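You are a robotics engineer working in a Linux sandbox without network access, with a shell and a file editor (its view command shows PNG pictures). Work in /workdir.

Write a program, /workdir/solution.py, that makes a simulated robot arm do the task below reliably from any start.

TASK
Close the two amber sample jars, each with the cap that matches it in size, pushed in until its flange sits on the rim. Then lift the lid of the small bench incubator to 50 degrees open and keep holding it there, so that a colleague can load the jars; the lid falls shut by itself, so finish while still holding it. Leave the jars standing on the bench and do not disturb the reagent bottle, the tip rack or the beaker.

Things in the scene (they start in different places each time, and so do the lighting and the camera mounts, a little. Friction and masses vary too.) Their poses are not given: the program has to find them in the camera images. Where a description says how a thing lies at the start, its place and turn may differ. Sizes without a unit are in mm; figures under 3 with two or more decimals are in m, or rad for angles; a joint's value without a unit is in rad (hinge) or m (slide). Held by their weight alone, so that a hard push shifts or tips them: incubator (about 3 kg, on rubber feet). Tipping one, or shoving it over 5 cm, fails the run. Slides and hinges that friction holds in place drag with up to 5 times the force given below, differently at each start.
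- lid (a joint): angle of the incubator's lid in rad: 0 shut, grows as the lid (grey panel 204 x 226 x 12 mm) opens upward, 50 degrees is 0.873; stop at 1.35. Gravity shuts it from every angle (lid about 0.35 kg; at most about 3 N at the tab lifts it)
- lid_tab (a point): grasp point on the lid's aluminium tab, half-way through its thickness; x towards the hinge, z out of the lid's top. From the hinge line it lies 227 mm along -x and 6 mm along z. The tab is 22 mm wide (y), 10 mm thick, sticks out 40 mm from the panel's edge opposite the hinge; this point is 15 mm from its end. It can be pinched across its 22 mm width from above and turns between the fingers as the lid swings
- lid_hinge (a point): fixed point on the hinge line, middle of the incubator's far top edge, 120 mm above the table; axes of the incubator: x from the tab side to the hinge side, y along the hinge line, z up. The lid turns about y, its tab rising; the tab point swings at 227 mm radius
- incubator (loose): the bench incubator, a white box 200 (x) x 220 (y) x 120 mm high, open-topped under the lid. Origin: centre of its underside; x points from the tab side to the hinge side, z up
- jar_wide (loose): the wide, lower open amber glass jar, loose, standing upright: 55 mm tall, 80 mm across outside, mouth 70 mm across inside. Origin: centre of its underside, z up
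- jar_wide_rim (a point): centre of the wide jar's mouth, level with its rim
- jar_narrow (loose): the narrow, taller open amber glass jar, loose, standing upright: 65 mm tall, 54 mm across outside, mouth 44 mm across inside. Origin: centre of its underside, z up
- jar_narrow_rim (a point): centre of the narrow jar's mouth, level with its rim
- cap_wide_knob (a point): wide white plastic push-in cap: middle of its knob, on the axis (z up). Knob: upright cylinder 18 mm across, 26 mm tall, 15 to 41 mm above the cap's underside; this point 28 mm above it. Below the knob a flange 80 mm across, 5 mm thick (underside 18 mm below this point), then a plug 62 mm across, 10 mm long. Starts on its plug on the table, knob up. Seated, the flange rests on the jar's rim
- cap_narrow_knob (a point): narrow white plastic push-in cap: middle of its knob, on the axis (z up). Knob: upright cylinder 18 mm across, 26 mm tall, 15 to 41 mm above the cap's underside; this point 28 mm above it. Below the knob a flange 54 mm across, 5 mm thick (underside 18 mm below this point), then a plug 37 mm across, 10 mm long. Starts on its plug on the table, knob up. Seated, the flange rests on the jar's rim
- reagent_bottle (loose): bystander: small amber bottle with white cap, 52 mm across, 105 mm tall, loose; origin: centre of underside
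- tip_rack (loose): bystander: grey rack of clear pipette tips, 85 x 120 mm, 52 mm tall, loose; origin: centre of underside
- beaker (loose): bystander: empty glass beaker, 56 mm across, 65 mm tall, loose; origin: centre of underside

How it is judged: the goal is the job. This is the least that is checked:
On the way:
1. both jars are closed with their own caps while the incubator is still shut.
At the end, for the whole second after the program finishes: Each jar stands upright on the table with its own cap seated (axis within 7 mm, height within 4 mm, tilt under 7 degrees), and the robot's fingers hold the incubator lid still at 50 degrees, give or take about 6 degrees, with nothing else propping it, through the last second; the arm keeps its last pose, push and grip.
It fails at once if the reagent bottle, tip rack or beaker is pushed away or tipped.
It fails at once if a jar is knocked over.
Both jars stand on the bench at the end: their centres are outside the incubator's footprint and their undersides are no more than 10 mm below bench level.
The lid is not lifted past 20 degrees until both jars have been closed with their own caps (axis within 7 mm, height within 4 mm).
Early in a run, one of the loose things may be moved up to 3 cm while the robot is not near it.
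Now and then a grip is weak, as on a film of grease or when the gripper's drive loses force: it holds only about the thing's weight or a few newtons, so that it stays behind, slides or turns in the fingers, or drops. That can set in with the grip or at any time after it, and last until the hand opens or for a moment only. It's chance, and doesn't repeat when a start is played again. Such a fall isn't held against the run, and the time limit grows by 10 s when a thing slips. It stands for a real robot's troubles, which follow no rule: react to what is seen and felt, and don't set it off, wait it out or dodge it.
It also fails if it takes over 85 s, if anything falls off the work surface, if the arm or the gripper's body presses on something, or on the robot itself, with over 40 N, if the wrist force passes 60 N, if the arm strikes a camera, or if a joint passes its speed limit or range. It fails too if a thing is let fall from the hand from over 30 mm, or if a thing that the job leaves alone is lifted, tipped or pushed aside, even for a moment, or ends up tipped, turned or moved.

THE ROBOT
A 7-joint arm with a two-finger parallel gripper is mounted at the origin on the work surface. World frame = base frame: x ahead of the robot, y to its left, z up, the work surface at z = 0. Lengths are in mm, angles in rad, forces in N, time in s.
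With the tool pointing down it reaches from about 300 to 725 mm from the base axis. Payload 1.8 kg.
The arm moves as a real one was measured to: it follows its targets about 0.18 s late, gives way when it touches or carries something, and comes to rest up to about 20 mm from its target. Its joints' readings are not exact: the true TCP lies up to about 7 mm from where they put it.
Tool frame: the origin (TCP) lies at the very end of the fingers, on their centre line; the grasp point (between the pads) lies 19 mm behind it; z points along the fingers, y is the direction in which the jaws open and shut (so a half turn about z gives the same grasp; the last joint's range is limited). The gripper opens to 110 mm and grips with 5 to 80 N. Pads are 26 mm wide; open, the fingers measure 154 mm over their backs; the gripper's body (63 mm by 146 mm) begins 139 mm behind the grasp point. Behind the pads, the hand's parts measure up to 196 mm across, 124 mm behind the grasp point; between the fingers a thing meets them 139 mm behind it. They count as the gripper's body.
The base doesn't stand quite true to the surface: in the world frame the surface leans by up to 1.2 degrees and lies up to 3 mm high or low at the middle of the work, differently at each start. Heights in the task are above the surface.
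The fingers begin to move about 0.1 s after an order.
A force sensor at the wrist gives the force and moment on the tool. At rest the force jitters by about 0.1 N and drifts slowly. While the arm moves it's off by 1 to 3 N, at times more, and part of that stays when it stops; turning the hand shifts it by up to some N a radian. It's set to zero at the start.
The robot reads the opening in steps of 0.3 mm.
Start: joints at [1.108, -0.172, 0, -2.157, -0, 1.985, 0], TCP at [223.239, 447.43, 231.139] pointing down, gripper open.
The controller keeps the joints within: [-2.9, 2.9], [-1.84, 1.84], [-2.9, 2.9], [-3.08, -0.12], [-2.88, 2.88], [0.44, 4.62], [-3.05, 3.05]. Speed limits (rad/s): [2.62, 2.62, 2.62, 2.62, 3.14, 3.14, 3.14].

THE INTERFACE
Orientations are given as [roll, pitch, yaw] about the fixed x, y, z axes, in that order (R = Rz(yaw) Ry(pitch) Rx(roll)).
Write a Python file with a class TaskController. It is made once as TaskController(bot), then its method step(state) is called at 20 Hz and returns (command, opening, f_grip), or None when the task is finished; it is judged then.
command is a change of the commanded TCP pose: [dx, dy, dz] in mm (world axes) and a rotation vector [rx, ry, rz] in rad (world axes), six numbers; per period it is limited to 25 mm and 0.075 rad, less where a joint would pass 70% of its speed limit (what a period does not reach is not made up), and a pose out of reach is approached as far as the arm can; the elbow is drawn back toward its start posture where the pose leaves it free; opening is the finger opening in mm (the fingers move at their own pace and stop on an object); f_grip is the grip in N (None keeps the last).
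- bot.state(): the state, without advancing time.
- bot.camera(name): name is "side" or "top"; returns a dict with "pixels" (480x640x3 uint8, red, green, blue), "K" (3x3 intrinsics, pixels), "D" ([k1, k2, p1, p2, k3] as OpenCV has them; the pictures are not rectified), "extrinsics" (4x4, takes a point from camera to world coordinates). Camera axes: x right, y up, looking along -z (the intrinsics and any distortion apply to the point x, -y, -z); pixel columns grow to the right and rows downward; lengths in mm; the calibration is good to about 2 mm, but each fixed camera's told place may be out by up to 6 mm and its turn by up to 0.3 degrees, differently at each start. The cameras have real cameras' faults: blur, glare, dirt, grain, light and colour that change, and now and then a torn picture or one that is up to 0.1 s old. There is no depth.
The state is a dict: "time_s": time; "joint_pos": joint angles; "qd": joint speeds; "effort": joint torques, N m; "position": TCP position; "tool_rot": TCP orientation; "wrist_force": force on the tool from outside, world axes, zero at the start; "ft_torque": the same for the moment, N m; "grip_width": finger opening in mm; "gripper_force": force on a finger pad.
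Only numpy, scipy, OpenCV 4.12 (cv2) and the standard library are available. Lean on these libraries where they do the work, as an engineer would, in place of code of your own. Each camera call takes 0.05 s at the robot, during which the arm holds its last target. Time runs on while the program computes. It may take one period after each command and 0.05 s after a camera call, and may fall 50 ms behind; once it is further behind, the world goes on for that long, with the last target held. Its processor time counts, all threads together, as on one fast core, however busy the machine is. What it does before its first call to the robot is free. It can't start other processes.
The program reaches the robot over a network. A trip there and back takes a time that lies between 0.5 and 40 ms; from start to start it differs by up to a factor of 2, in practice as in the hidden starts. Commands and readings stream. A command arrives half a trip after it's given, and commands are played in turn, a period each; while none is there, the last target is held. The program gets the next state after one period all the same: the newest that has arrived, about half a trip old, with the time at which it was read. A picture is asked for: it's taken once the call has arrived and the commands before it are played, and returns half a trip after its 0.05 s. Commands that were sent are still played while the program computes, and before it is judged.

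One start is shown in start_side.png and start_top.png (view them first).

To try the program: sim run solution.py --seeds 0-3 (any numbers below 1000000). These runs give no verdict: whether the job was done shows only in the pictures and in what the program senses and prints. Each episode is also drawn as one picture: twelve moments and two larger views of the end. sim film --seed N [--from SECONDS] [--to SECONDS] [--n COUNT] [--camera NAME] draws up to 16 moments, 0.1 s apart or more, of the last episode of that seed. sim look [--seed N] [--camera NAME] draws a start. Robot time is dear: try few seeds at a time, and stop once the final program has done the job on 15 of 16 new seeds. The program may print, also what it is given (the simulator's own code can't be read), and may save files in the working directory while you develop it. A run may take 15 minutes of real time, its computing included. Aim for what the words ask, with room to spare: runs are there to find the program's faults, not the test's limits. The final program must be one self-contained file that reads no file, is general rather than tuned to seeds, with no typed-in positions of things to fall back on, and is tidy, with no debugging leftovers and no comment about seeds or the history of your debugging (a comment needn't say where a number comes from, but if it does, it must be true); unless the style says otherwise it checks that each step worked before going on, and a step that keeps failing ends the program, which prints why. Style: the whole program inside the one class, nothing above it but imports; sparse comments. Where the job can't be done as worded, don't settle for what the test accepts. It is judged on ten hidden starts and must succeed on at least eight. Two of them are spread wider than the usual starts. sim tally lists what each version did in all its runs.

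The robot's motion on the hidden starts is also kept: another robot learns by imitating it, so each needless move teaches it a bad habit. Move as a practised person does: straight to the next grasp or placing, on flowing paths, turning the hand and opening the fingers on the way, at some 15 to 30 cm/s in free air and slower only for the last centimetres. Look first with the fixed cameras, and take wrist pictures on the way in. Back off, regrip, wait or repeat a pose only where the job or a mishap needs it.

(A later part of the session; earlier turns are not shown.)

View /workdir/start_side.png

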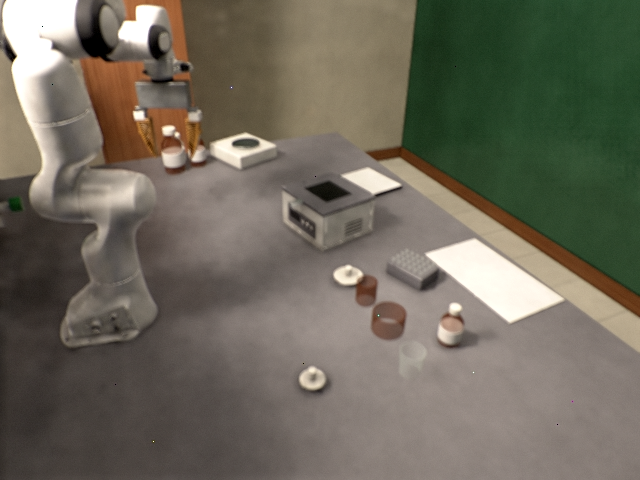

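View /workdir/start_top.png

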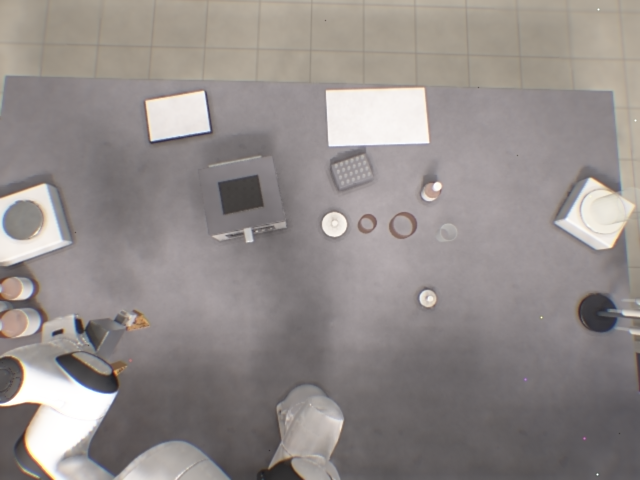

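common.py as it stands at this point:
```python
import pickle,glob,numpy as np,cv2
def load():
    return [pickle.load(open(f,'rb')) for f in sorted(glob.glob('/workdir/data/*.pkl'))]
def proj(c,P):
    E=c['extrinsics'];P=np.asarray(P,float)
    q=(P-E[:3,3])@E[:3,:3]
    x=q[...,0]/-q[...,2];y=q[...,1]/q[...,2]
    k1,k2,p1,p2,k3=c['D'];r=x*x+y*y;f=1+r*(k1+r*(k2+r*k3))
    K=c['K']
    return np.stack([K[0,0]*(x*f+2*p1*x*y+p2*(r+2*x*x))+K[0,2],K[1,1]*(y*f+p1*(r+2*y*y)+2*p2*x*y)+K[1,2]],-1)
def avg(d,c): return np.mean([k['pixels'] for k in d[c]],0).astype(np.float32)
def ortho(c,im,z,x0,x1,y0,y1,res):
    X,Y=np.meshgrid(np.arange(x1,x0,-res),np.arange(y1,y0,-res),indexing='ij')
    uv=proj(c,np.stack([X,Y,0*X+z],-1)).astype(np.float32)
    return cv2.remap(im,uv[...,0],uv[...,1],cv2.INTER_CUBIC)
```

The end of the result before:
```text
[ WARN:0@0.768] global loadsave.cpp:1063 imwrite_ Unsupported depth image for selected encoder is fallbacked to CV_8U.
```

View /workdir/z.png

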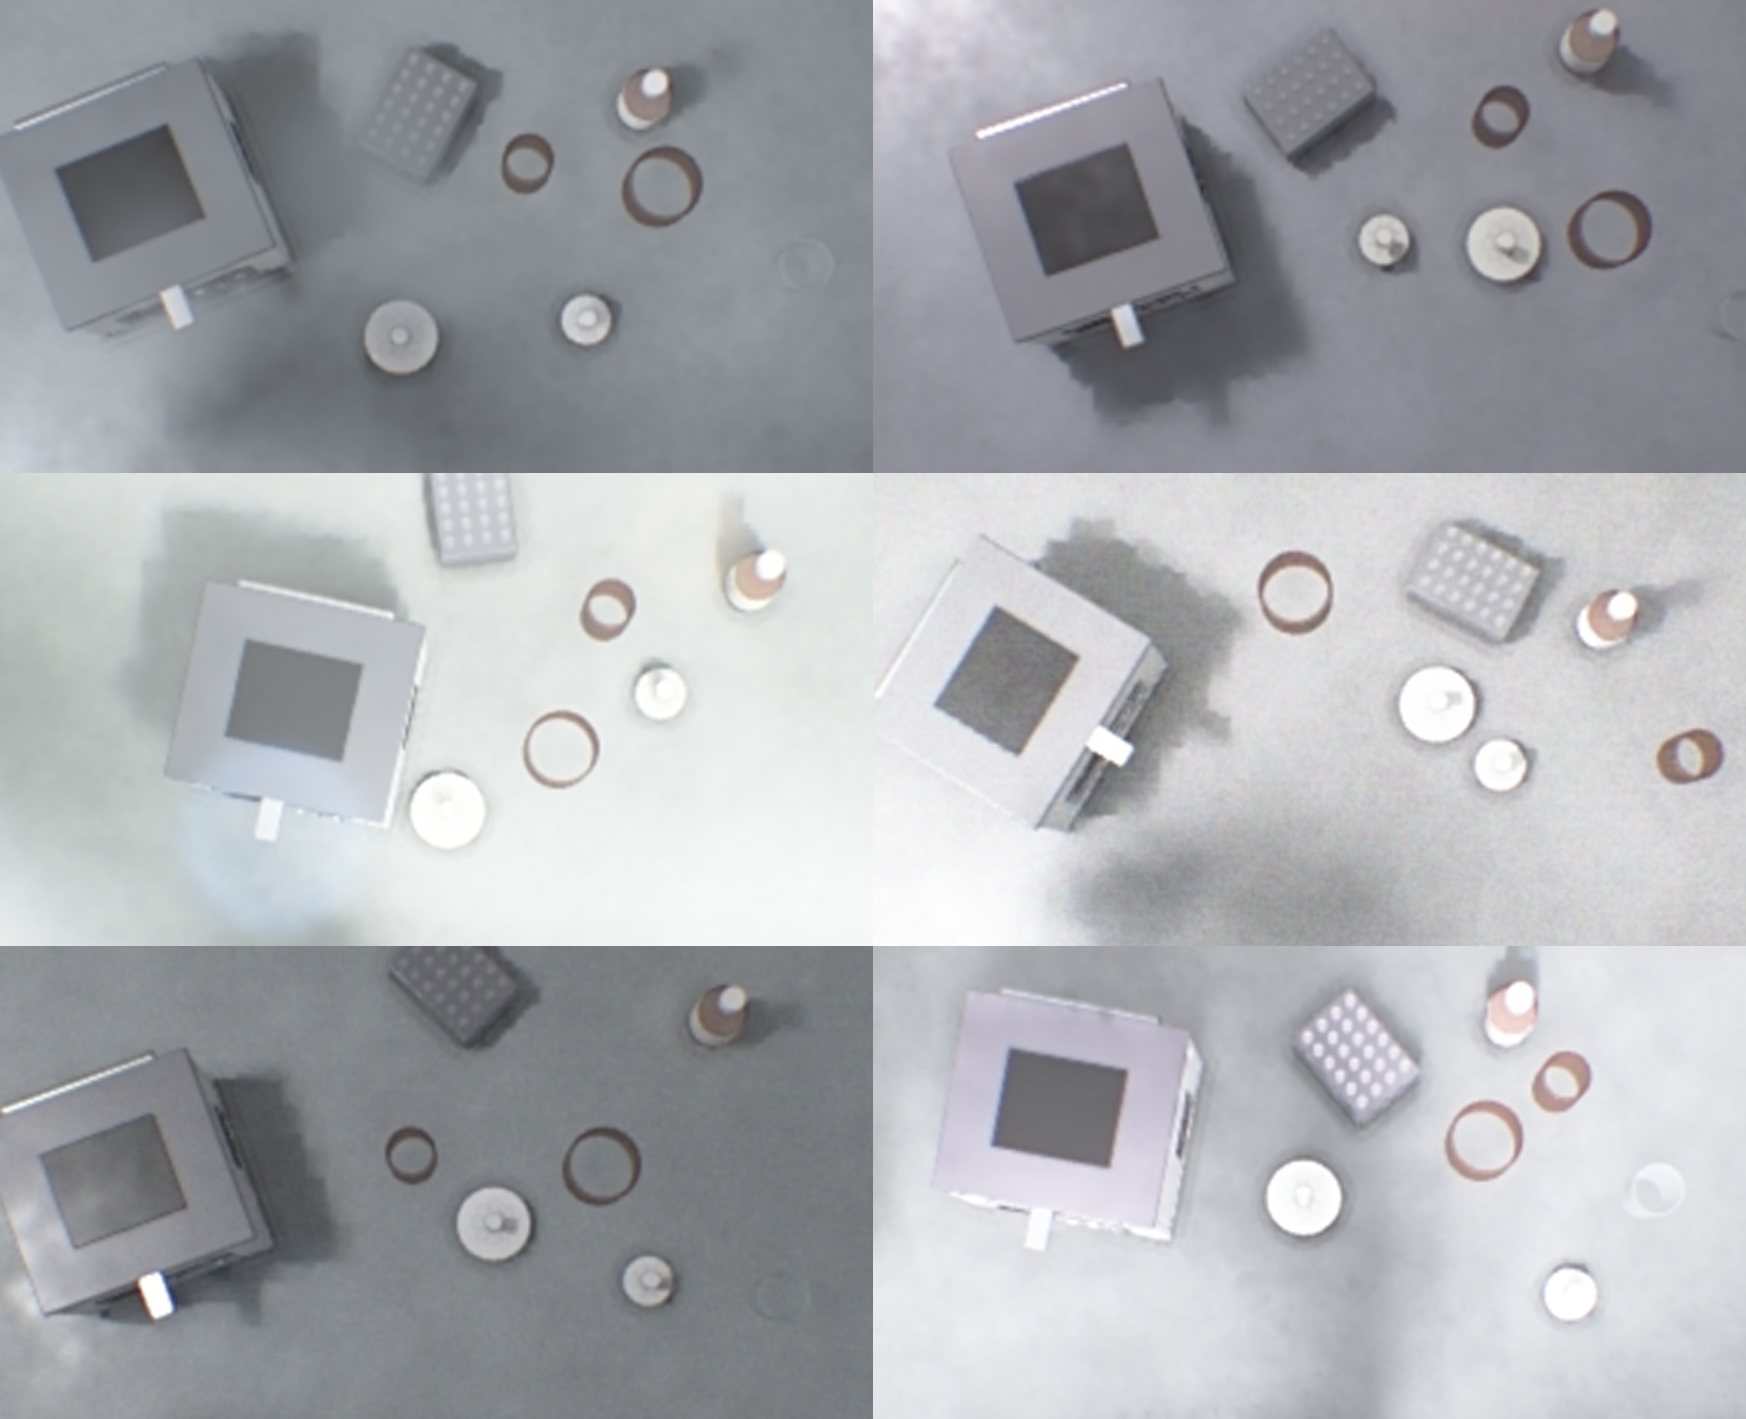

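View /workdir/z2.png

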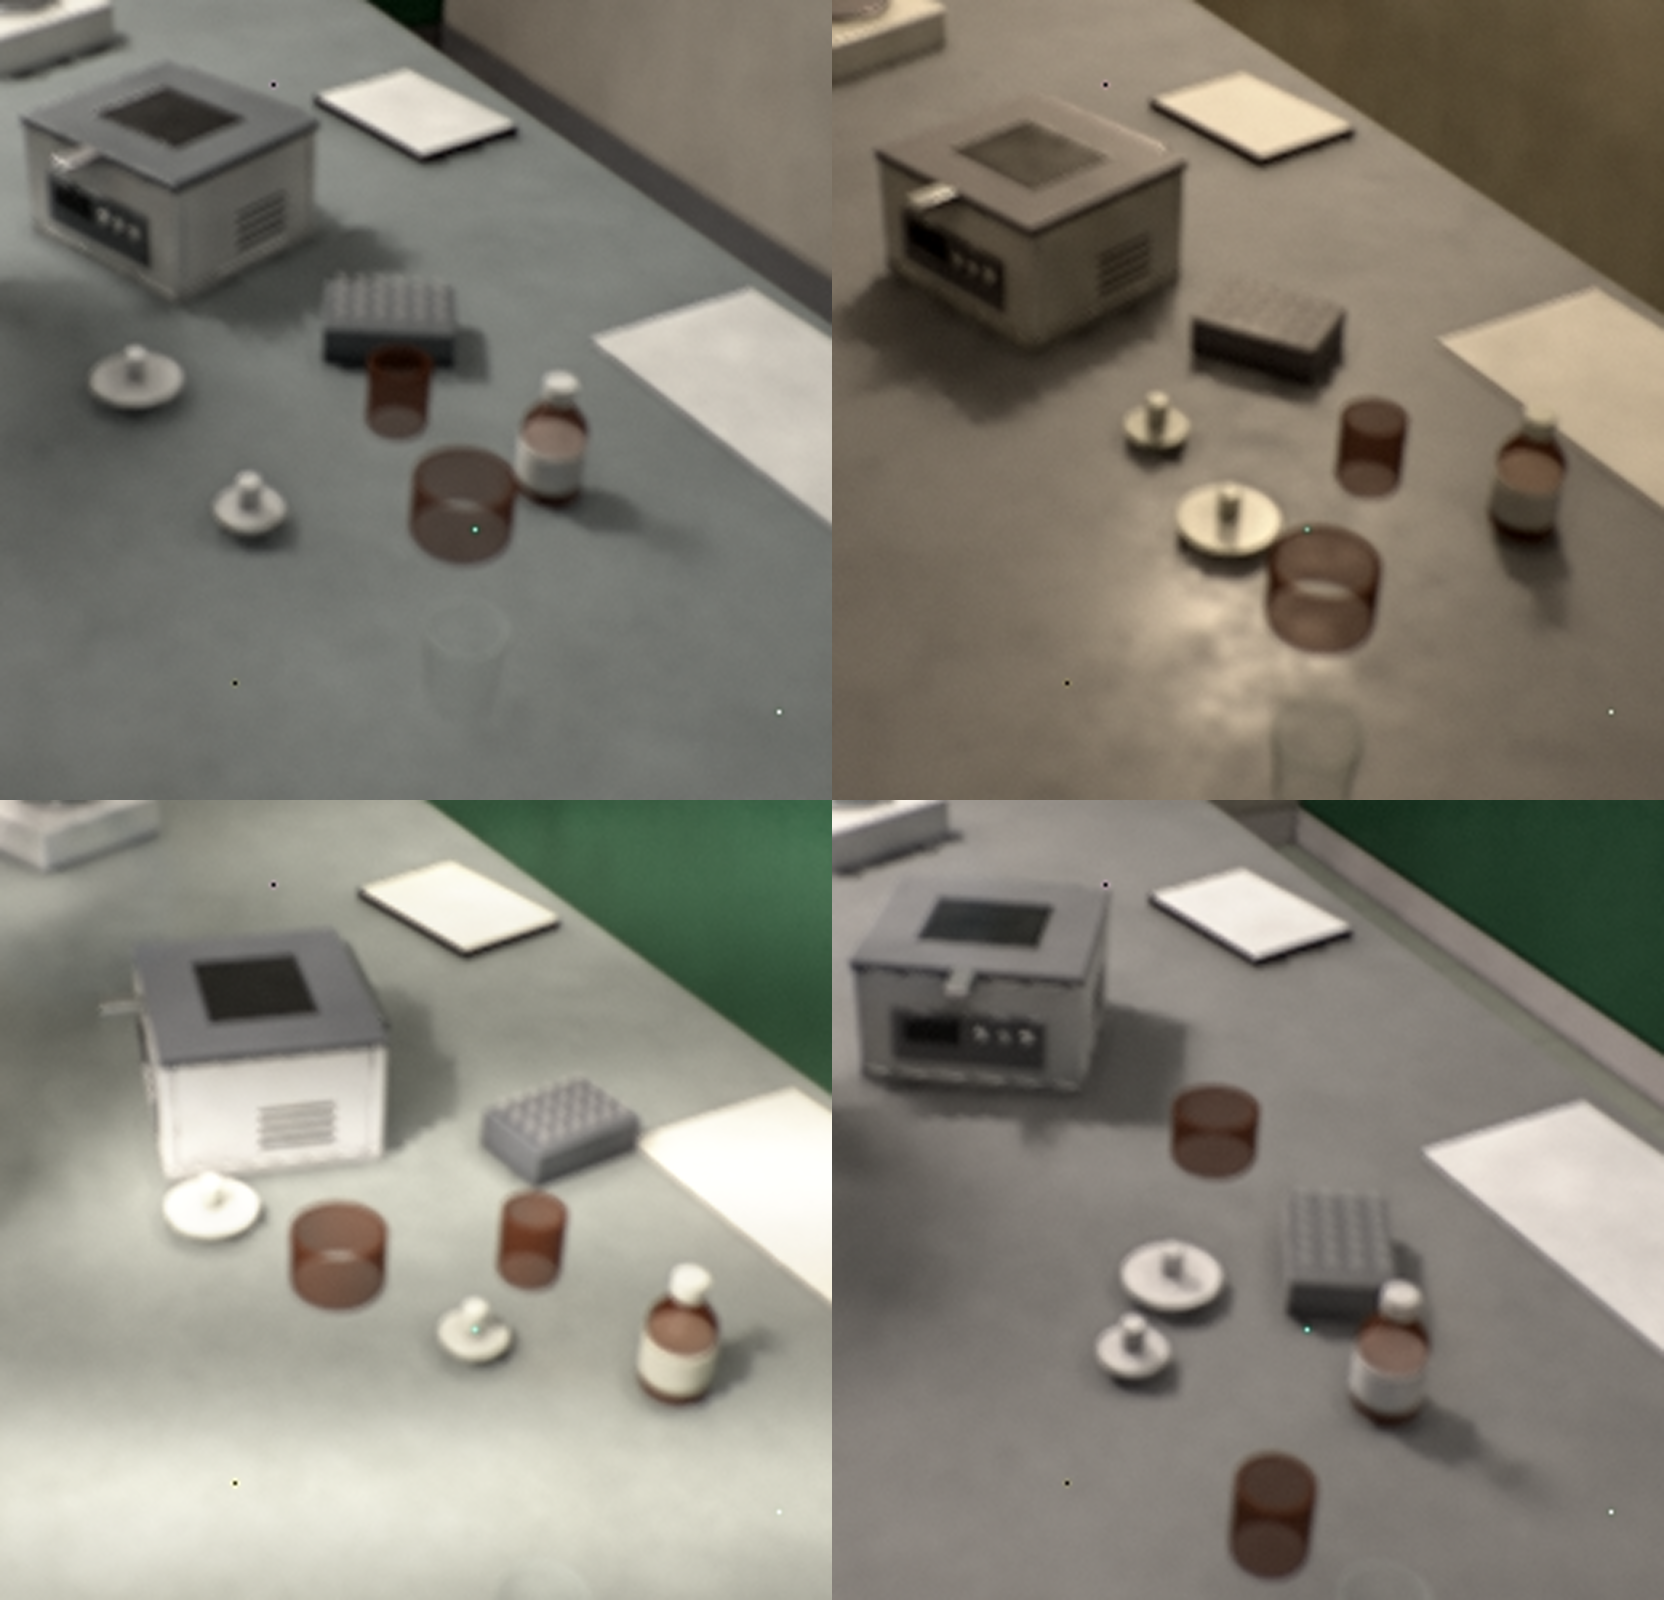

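```bash
cd /workdir; cat > dyn.py <<'E'
import numpy as np, pickle
from scipy.spatial.transform import Rotation as R
class TaskController:
    def __init__(s, bot):
        s.bot=bot; s.g=s.run(); s.log=[]; s.pics=[]
    def step(s, st):
        s.st=st
        return next(s.g,None)
    def mv(s,p,T,op,hold=1.0,rot=0):
        a=s.c.copy();n=int(T*20);l=0
        for i in range(n+int(hold*20)):
            u=min(1,(i+1)/n);w=u**3*(10-15*u+6*u*u)
            c=a+(np.array(p)-a)*w;d=c-s.c;s.c=c
            s.log.append((s.st,c))
            yield np.r_[d,0,0,rot*(w-l)],op,20
            l=w
    def run(s):
        s.c=s.st['position'].copy()
        yield from s.mv((430,-50,200),2.6,110)
        s.pics.append([s.bot.camera('top'),s.bot.camera('side'),s.st])
        yield from s.mv((430,-50,100),1.0,40)
        s.pics.append([s.bot.camera('top'),s.bot.camera('side'),s.st])
        for d in [(2,0,0),(2,0,0),(4,0,0),(-4,0,0),(-4,0,0),(0,3,0),(0,3,0),(0,-3,0),(0,-3,0),(0,0,3),(0,0,3),(0,0,-6)]:
            yield from s.mv(s.c+d,.15,40,.5)
        yield from s.mv((600,-250,170),1.6,18)
        s.pics.append([s.bot.camera('top'),s.bot.camera('side'),s.st])
        yield from s.mv((400,-300,150),1.4,40,rot=-1.1)
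        s.pics.append([s.bot.camera('top'),s.bot.camera('side'),s.st])
        pickle.dump((s.log,s.pics),open('/workdir/dyn.pkl','wb'))
E
sim run dyn.py --seeds 0; python3 -c "
from common import *
import matplotlib
" ; python3 -c "
from common import *
np.set_printoptions(precision=2,suppress=True,linewidth=200)
L,P=pickle.load(open('dyn.pkl','rb'))
for s,c in L[::3]: print('%.2f'%s['time_s'],c,s['position']-c,np.round(s['tool_rot'],3)*57.3,s['wrist_force'],s['ft_torque'])
a=np.hstack([p[0]['pixels'][100:400,200:520] for p in P])
b=[]
for p in P:
  u,v=proj(p[1],p[2]['position']).astype(int);im=cv2.resize(p[1]['pixels'][v-120:v+30,u-53:u+54],(320,450),interpolation=cv2.INTER_CUBIC);b.append(im)
cv2.imwrite('z.png',np.vstack([a,np.hstack(b)])[...,::-1])
"
```

View /workdir/z.png

```text
seed 0: ran (20.12 s)
  peaks (forces smoothed over 0.04 s; joint_speed as a share of its limit): {'wrist_N': 1.37, 'joint_speed': 0.38}
seed 0 drawn, picture: /workdir/pics/film_25_0.png
1 run
0.00 [222.36 445.61 229.25] [-0.01  0.03  0.  ] [180.04   0.23  63.49] [0. 0. 0.] [-0. -0. -0.]
0.15 [223.18 443.64 229.13] [-0.83  2.    0.12] [180.04   0.23  63.49] [-0.    0.08 -0.02] [-0.   -0.02  0.  ]
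0.30 [226.44 435.86 228.68] [-4.12  9.72  0.51] [-180.04    0.23   63.49] [-0.2   0.03  0.18] [0.02 0.01 0.  ]
0.45 [233.18 419.78 227.73] [-10.1   24.05   0.13] [-179.98    0.4    63.32] [-0.28  0.55  0.53] [ 0.07  0.05 -0.  ]
0.60 [243.84 394.33 226.22] [-16.45  41.51  -1.34] [-179.86    0.8    62.97] [-1.29  0.9  -0.19] [ 0.13  0.04 -0.  ]
0.75 [258.35 359.69 224.18] [-21.84  58.08  -1.56] [-179.64    1.09   62.74] [-2.45  0.03  0.58] [ 0.16  0.04 -0.01]
0.90 [276.24 317.01 221.66] [-24.97  71.67  -0.14] [-179.58    1.26   62.69] [-1.3   0.07 -0.5 ] [ 0.14  0.01 -0.01]
1.05 [296.69 268.19 218.78] [-26.66  81.6    1.68] [-179.64    1.32   62.57] [-0.33  1.23  0.52] [0.11 0.   0.  ]
1.20 [318.69 215.67 215.68] [-27.19  87.37   2.96] [-179.69    1.2    62.46] [ 1.11  2.08 -0.53] [ 0.09 -0.02  0.01]
1.35 [341.09 162.22 212.53] [-26.84  88.65   3.51] [-179.69    0.97   62.4 ] [-1.05  2.17 -2.51] [ 0.05 -0.01  0.01]
1.50 [362.7  110.64 209.48] [-26.21  85.49   3.56] [-179.69    0.63   62.34] [ 0.73  1.73 -0.11] [ 0.01 -0.03  0.01]
1.65 [382.4   63.61 206.71] [-25.8   78.38   3.46] [-179.58    0.4    62.34] [0.43 0.92 1.56] [-0.05 -0.05 -0.01]
1.80 [399.23  23.43 204.33] [-26.54  67.98   2.67] [-179.29    0.29   62.4 ] [-0.77  0.53 -0.44] [-0.1  -0.08  0.  ]
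1.95 [412.5   -8.23 202.47] [-28.94  56.62   1.15] [-179.01   -0.06   62.51] [ 1.72 -0.63 -1.09] [-0.13 -0.02 -0.  ]
2.10 [421.84 -30.51 201.15] [-26.67  45.08   1.65] [-179.01   -0.74   62.57] [-0.45 -0.41  1.05] [-0.15  0.   -0.01]
2.25 [427.34 -43.64 200.38] [-20.92  30.99   1.67] [-179.29   -0.74   62.69] [ 0.66 -0.71  1.06] [-0.15 -0.03  0.01]
2.40 [429.63 -49.13 200.05] [-14.73  16.2    0.57] [-179.64   -0.11   62.86] [ 0.18 -0.55 -0.8 ] [-0.1  -0.03 -0.  ]
2.55 [430. -50. 200.] [-10.05   4.87  -1.18] [-179.75    0.4    62.97] [ 0.08 -0.35 -0.14] [-0.09 -0.04 -0.  ]
2.70 [430. -50. 200.] [-8.21  0.65 -2.24] [-179.64    0.52   63.03] [-0.02  0.01 -0.57] [-0.08 -0.02  0.  ]
2.85 [430. -50. 200.] [-7.91  0.89 -2.13] [-179.64    0.57   63.09] [-0.09 -0.2  -0.04] [-0.03 -0.01  0.01]
3.00 [430. -50. 200.] [-7.93  1.61 -1.69] [-179.64    0.63   63.09] [-0.09 -0.07 -0.09] [ 0.   -0.02  0.01]
3.15 [430. -50. 200.] [-7.94  1.58 -1.4 ] [-179.64    0.63   63.14] [ 0.2   0.14 -0.4 ] [-0. -0. -0.]
3.30 [430. -50. 200.] [-7.95  1.29 -1.3 ] [-179.64    0.63   63.09] [ 0.1   0.08 -0.17] [-0.01 -0.03  0.01]
3.45 [430. -50. 200.] [-7.95  1.13 -1.28] [-179.64    0.69   63.09] [-0.08  0.13 -0.07] [-0.01  0.   -0.  ]
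3.60 [430.   -50.   199.88] [-7.94  1.08 -1.14] [-179.64    0.69   63.09] [-0.22  0.24 -0.16] [-0.01 -0.02 -0.  ]
3.85 [430.   -50.   194.21] [-7.94  0.8   4.41] [-179.64    0.74   63.09] [-0.08  0.09 -0.14] [-0.02 -0.02 -0.  ]
4.00 [430.   -50.   176.48] [-7.07  0.74 21.5 ] [-179.69    0.74   63.09] [-0.82  0.55  0.31] [0.01 0.03 0.01]
4.15 [430. -50. 150.] [-4.01  0.46 41.24] [-179.92    0.63   63.09] [ 0.3  -0.61  0.9 ] [-0.   -0.01  0.01]
4.30 [430.   -50.   123.52] [-2.34  0.56 47.57] [179.98   0.52  63.09] [ 0.42 -0.35  1.28] [-0.01 -0.02  0.  ]
4.45 [430.   -50.   105.79] [-3.07  0.85 36.73] [-179.92    0.63   63.14] [ 0.64  0.93 -1.29] [-0.01 -0.01  0.01]
4.60 [430.   -50.   100.12] [-4.89  0.87 16.46] [-179.64    0.8    63.14] [ 0.49  0.65 -1.  ] [-0. -0.  0.]
4.75 [430. -50. 100.] [-6.06  0.53  1.72] [-179.35    1.09   63.14] [-0.47 -0.65 -0.72] [-0.   -0.02 -0.  ]
4.90 [430. -50. 100.] [-5.72  0.25 -1.4 ] [-179.29    1.15   63.14] [ 0.1   0.04 -0.4 ] [-0.   -0.04 -0.  ]
5.05 [430. -50. 100.] [-5.26  0.1  -1.  ] [-179.35    1.09   63.14] [-0.19  0.07 -0.02] [ 0.01 -0.03  0.  ]
5.20 [430. -50. 100.] [-5.13  0.02 -0.71] [-179.41    1.09   63.14] [-0.27 -0.13 -0.14] [-0.01 -0.01  0.01]
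5.35 [430. -50. 100.] [-5.03  0.05 -0.45] [-179.41    1.03   63.14] [-0.11  0.19  0.11] [-0.01 -0.02  0.  ]
5.50 [430. -50. 100.] [-4.95  0.1  -0.22] [-179.46    1.03   63.14] [-0.28 -0.02 -0.12] [-0.01 -0.03  0.01]
5.65 [430. -50. 100.] [-4.87  0.11 -0.01] [-179.46    1.03   63.14] [-0.27  0.12  0.02] [ 0.   -0.01 -0.  ]
5.91 [432. -50. 100.] [-6.77  0.05  0.26] [-179.46    1.03   63.14] [-0.05  0.1  -0.11] [ 0.   -0.02  0.  ]
6.06 [432. -50. 100.] [-6.68  0.26  0.37] [-179.46    0.97   63.14] [-0.    0.21 -0.16] [-0.   -0.03  0.  ]
6.21 [432. -50. 100.] [-6.52  0.52  0.54] [-179.52    0.97   63.14] [-0.11  0.15 -0.22] [ 0.01 -0.04 -0.01]
6.36 [432. -50. 100.] [-6.47  0.55  0.67] [-179.52    0.97   63.14] [ 0.02  0.21 -0.24] [-0.   -0.03  0.  ]
6.51 [433.58 -50.   100.  ] [-8.01  0.5   0.8 ] [-179.52    0.97   63.14] [-0.23  0.13 -0.16] [-0.01 -0.03  0.01]
6.66 [434. -50. 100.] [-8.29  0.55  0.93] [-179.52    0.92   63.14] [ 0.22  0.28 -0.1 ] [ 0.   -0.01  0.  ]
6.81 [434. -50. 100.] [-7.95  0.75  0.94] [-179.58    0.92   63.14] [-0.07  0.17 -0.19] [-0.   -0.03 -0.01]
6.96 [434. -50. 100.] [-7.9   0.81  0.84] [-179.58    0.92   63.14] [-0.23  0.35 -0.15] [ 0.01 -0.01  0.  ]
7.11 [434.84 -50.   100.  ] [-8.76  0.78  0.79] [-179.58    0.92   63.14] [-0.29  0.44 -0.14] [ 0.   -0.02  0.  ]
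7.26 [438. -50. 100.] [-11.83   0.76   0.78] [-179.58    0.92   63.14] [-0.31  0.42 -0.25] [0.   0.01 0.  ]
7.41 [438. -50. 100.] [-10.42   0.93   0.72] [-179.64    0.86   63.14] [-0.24  0.33  0.07] [-0.   -0.01  0.  ]
7.56 [438. -50. 100.] [-9.25  0.95  0.47] [-179.64    0.86   63.14] [ 0.29  0.32 -0.13] [-0.01 -0.03 -0.01]
7.71 [438. -50. 100.] [-8.98  0.89  0.18] [-179.58    0.92   63.14] [ 0.11  0.4  -0.16] [ 0.01 -0.01  0.  ]
7.86 [434. -50. 100.] [-4.98  0.82  0.14] [-179.58    0.92   63.14] [ 0.21  0.31 -0.06] [ 0.01 -0.03 -0.01]
8.01 [434. -50. 100.] [-4.99  0.53  0.18] [-179.64    0.92   63.14] [ 0.02  0.15 -0.1 ] [ 0.01 -0.02 -0.01]
8.16 [434. -50. 100.] [-5.02  0.18  0.22] [-179.64    0.97   63.09] [ 0.06  0.25 -0.03] [ 0.   -0.03 -0.01]
8.31 [434. -50. 100.] [-5.01  0.13  0.26] [-179.64    0.97   63.09] [0.05 0.2  0.04] [-0.   -0.02  0.  ]
8.46 [430.84 -50.   100.  ] [-1.84  0.17  0.29] [-179.64    0.97   63.09] [0.06 0.3  0.03] [ 0.01 -0.02  0.  ]
8.61 [430. -50. 100.] [-1.01  0.08  0.31] [-179.64    0.97   63.14] [ 0.05  0.04 -0.08] [ 0.01 -0.03  0.  ]
8.76 [430. -50. 100.] [-1.53 -0.26 -0.02] [-179.58    0.97   63.09] [ 0.39  0.34 -0.03] [-0.   -0.02 -0.  ]
8.91 [430. -50. 100.] [-1.88 -0.37 -0.26] [-179.58    1.03   63.09] [-0.06  0.11  0.01] [ 0.   -0.02 -0.  ]
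9.06 [430.   -49.37 100.  ] [-1.89 -0.95 -0.25] [-179.58    1.03   63.09] [-0.16  0.17 -0.01] [ 0.   -0.01  0.  ]
9.21 [430. -47. 100.] [-1.87 -3.17 -0.23] [-179.58    0.97   63.09] [-0.3  -0.32 -0.14] [-0.02 -0.01 -0.01]
9.36 [430. -47. 100.] [-1.79 -1.41 -0.29] [-179.52    0.97   63.26] [ 0.25  0.51 -0.02] [ 0.01 -0.04 -0.01]
9.51 [430. -47. 100.] [-1.74 -0.05 -0.35] [-179.52    0.97   63.32] [-0.07  0.22 -0.33] [ 0.01 -0.03  0.  ]
9.66 [430. -47. 100.] [-1.77 -0.07 -0.35] [-179.52    0.97   63.32] [ 0.07 -0.26 -0.04] [-0.02 -0.03  0.  ]
9.81 [430. -44. 100.] [-1.79 -3.34 -0.34] [-179.52    0.97   63.26] [-0.09 -0.31 -0.1 ] [-0.   -0.03  0.01]
9.96 [430. -44. 100.] [-1.75 -2.28 -0.38] [-179.52    0.97   63.32] [-0.44 -0.21 -0.24] [-0.02 -0.02 -0.  ]
10.11 [430. -44. 100.] [-1.71 -0.41 -0.48] [-179.52    0.92   63.49] [-0.    0.27  0.09] [ 0.02 -0.02 -0.01]
10.26 [430. -44. 100.] [-1.71 -0.04 -0.49] [-179.52    0.97   63.49] [-0.15  0.26 -0.02] [ 0.02 -0.02 -0.01]
10.41 [430.   -46.37 100.  ] [-1.73  2.03 -0.48] [-179.52    0.97   63.49] [-0.18  0.21  0.15] [-0.02 -0.02  0.  ]
10.56 [430. -47. 100.] [-1.79  2.11 -0.48] [-179.52    0.97   63.37] [0.07 0.34 0.14] [ 0.02 -0.02  0.01]
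10.71 [430. -47. 100.] [-1.97  0.46 -0.49] [-179.52    0.97   63.2 ] [ 0.1  -0.22  0.35] [-0.01 -0.02  0.  ]
10.86 [430. -47. 100.] [-2.05 -0.32 -0.49] [-179.52    0.97   63.09] [-0.17  0.02  0.17] [-0.   -0.02 -0.  ]
11.01 [430.   -47.63 100.  ] [-2.04  0.35 -0.48] [-179.52    0.97   63.14] [-0.05  0.19  0.09] [-0.01 -0.02 -0.01]
11.16 [430. -50. 100.] [-2.04  2.74 -0.47] [-179.52    0.97   63.14] [-0.32  0.48 -0.07] [ 0.03 -0.02 -0.  ]
11.31 [430. -50. 100.] [-2.21  1.21 -0.48] [-179.52    0.97   63.14] [-0.34 -0.24  0.02] [-0.   -0.02  0.01]
11.46 [430. -50. 100.] [-2.37 -0.21 -0.47] [-179.52    0.97   63.09] [ 0.08 -0.07 -0.28] [-0.01 -0.02 -0.01]
11.61 [430. -50. 100.] [-2.39 -0.43 -0.47] [-179.52    0.97   63.09] [-0.22  0.16 -0.12] [-0.   -0.02 -0.01]
11.76 [430. -50. 103.] [-2.38 -0.23 -3.47] [-179.52    0.97   63.14] [-0.03  0.14  0.  ] [-0.   -0.03  0.  ]
11.91 [430. -50. 103.] [-2.35 -0.13 -3.45] [-179.52    1.03   63.14] [ 0.03  0.16 -0.03] [ 0.   -0.02 -0.  ]
12.06 [430. -50. 103.] [-2.36 -0.17 -3.45] [-179.52    1.03   63.09] [ 0.11  0.26 -0.21] [-0.   -0.03 -0.  ]
12.21 [430. -50. 103.] [-2.36 -0.2  -3.45] [-179.52    1.03   63.09] [-0.02  0.17 -0.11] [ 0.   -0.03 -0.01]
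12.36 [430.   -50.   105.37] [-2.36 -0.2  -5.81] [-179.52    1.03   63.09] [ 0.1   0.2  -0.29] [ 0.01 -0.02 -0.01]
12.51 [430. -50. 106.] [-2.33 -0.2  -6.38] [-179.52    1.03   63.09] [ 0.06  0.51 -0.35] [ 0.01 -0.02 -0.  ]
12.66 [430. -50. 106.] [-1.92 -0.23 -5.63] [-179.64    0.97   63.09] [0.13 0.13 0.07] [-0.   -0.02 -0.  ]
12.81 [430. -50. 106.] [-1.6  -0.27 -5.01] [-179.69    0.92   63.09] [0.14 0.54 0.01] [ 0.02 -0.02 -0.  ]
12.96 [430.   -50.   104.74] [-1.53 -0.27 -3.63] [-179.69    0.92   63.09] [0.17 0.21 0.03] [ 0.02 -0.02  0.  ]
13.11 [430. -50. 100.] [-1.53 -0.27  1.11] [-179.69    0.92   63.09] [ 0.16  0.27 -0.04] [ 0.01 -0.02 -0.  ]
13.26 [430. -50. 100.] [-1.77 -0.22  0.93] [-179.69    0.92   63.09] [ 0.03  0.2  -0.08] [ 0.   -0.01  0.  ]
13.41 [430. -50. 100.] [-2.22 -0.16  0.6 ] [-179.64    0.97   63.09] [-0.16  0.1  -0.05] [ 0.01 -0.01  0.01]
13.56 [430. -50. 100.] [-2.31 -0.15  0.53] [-179.64    0.97   63.09] [-0.34  0.14  0.08] [-0.   -0.02 -0.  ]
13.71 [431.21 -51.42 100.5 ] [-3.51  1.28  0.04] [-179.64    0.97   63.09] [-0.31  0.14  0.01] [-0.   -0.01 -0.  ]
13.86 [438.29 -59.75 103.41] [-10.63   9.34  -2.88] [-179.64    0.97   63.14] [-0.46  0.39  0.07] [ 0.04 -0.01  0.  ]
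14.01 [453.66 -77.84 109.74] [-25.65  24.69  -8.75] [-179.69    0.92   63.14] [-0.84  0.66  0.11] [0.08 0.06 0.  ]
14.16 [ 476.79 -105.04  119.26] [-40.03  42.26 -13.39] [179.69   0.69  63.26] [-1.26  2.39 -0.17] [0.12 0.14 0.  ]
14.31 [ 505.06 -138.31  130.91] [-48.26  55.26 -15.64] [178.78   0.34  63.26] [-1.03  2.03  0.49] [0.13 0.1  0.01]
14.46 [ 534.72 -173.19  143.12] [-53.4   59.52 -15.69] [178.49   0.34  63.2 ] [-0.54  0.42 -0.58] [0.07 0.1  0.  ]
14.61 [ 561.66 -204.89  154.21] [-52.32  55.76 -13.65] [178.43   0.4   63.03] [ 0.01 -0.65  0.89] [ 0.01  0.05 -0.  ]
14.76 [ 582.4  -229.3   162.75] [-44.86  45.34 -10.47] [178.49   0.52  62.92] [-0.32 -0.07  1.08] [-0.04  0.02 -0.01]
14.91 [ 594.94 -244.05  167.92] [-32.54  30.53  -7.05] [178.66   0.63  62.86] [-0.98 -1.84 -0.94] [-0.07 -0.01  0.01]
15.06 [ 599.62 -249.56  169.84] [-18.48  14.95  -4.21] [178.89   0.74  62.86] [ 0.07 -0.4   1.25] [-0.09 -0.03  0.  ]
15.21 [ 600. -250.  170.] [-7.69  3.49 -2.92] [179.06   0.92  62.86] [ 0.2  -0.78  0.44] [-0.07 -0.03  0.01]
15.36 [ 600. -250.  170.] [-3.21 -0.42 -3.22] [179.18   1.03  62.86] [ 0.37 -0.45 -0.38] [-0.02 -0.01 -0.  ]
15.51 [ 600. -250.  170.] [-2.38 -0.33 -3.25] [179.29   1.03  62.92] [-0.18 -0.05 -0.14] [0.01 0.03 0.01]
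15.66 [ 600. -250.  170.] [-2.08  0.38 -2.94] [179.29   0.97  62.97] [ 0.5  -0.02 -0.34] [ 0.    0.02 -0.  ]
15.81 [ 600. -250.  170.] [-1.87  0.76 -2.92] [179.29   0.92  62.97] [ 0.1   0.18 -0.05] [0.01 0.02 0.01]
15.96 [ 600. -250.  170.] [-1.79  0.97 -3.  ] [179.35   0.8   62.97] [-0.01  0.37 -0.11] [ 0.01  0.03 -0.01]
16.11 [ 600. -250.  170.] [-1.67  1.24 -3.06] [179.35   0.74  62.97] [-0.05  0.28  0.02] [-0.    0.03 -0.  ]
16.36 [ 599.35 -250.16  169.93] [-0.75  1.91 -3.04] [179.35   0.57  63.03] [-0.13  0.1   0.04] [-0.    0.05  0.  ]
16.51 [ 591.44 -252.14  169.14] [ 7.16  3.93 -2.27] [179.35   0.57  62.97] [-0.06  0.45  0.05] [ 0.02  0.03 -0.01]
16.66 [ 571.06 -257.24  167.11] [26.66  7.16 -0.31] [179.35   0.57  62.46] [0.01 0.64 0.57] [ 0.03 -0.01  0.02]
16.81 [ 538.97 -265.26  163.9 ] [50.99 10.57 -0.  ] [179.81   0.57  58.62] [1.89 0.63 1.24] [ 0.   -0.17 -0.01]
16.96 [ 500. -275.  160.] [66.19 13.84 -0.73] [-179.23    0.8    50.94] [ 1.   -0.69 -0.24] [ 0.02 -0.14 -0.01]
17.11 [ 461.03 -284.74  156.1 ] [71.43 12.81  0.25] [-179.01    0.97   40.11] [1.19 0.86 3.15] [-0.02 -0.13 -0.02]
17.26 [ 428.94 -292.76  152.89] [63.59 10.36  1.21] [-178.83    0.86   27.91] [ 0.22 -1.1   0.35] [-0.08 -0.06 -0.02]
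17.41 [ 408.56 -297.86  150.86] [44.9   7.4   0.86] [-178.66    0.8    16.56] [-0.53 -0.78 -1.44] [-0.1   0.03 -0.02]
17.56 [ 400.65 -299.84  150.07] [22.28  4.93 -0.53] [-178.66    0.86    8.08] [-0.88  0.84 -2.52] [-0.12  0.08 -0.02]
17.71 [ 400. -300.  150.] [ 6.04  4.71 -1.67] [-178.66    0.74    3.21] [-1.46 -0.74 -0.22] [-0.08  0.06 -0.  ]
17.86 [ 400. -300.  150.] [ 0.95  5.92 -1.94] [-178.6     0.57    1.49] [ 0.63 -0.18 -0.15] [-0.06 -0.   -0.01]
18.01 [ 400. -300.  150.] [ 0.9   6.4  -2.15] [-178.66    0.57    1.09] [ 0.82 -0.55  0.08] [-0.06 -0.06 -0.02]
18.16 [ 400. -300.  150.] [ 1.21  6.57 -2.13] [-178.72    0.52    0.97] [ 1.1  -0.65  0.05] [-0.06 -0.08 -0.  ]
18.31 [ 400. -300.  150.] [ 1.15  6.42 -2.07] [-178.72    0.57    0.97] [ 1.11 -0.86  0.14] [-0.07 -0.05 -0.01]
18.46 [ 400. -300.  150.] [ 1.    6.18 -2.03] [-178.78    0.57    0.97] [ 0.98 -0.93  0.14] [-0.06 -0.08 -0.02]
18.61 [ 400. -300.  150.] [ 0.91  6.03 -1.98] [-178.78    0.57    0.92] [ 0.94 -0.79  0.17] [-0.06 -0.06 -0.  ]
Traceback (most recent call last):
  File "<string>", line 3, in <module>
    import matplotlib
ModuleNotFoundError: No module named 'matplotlib'
```

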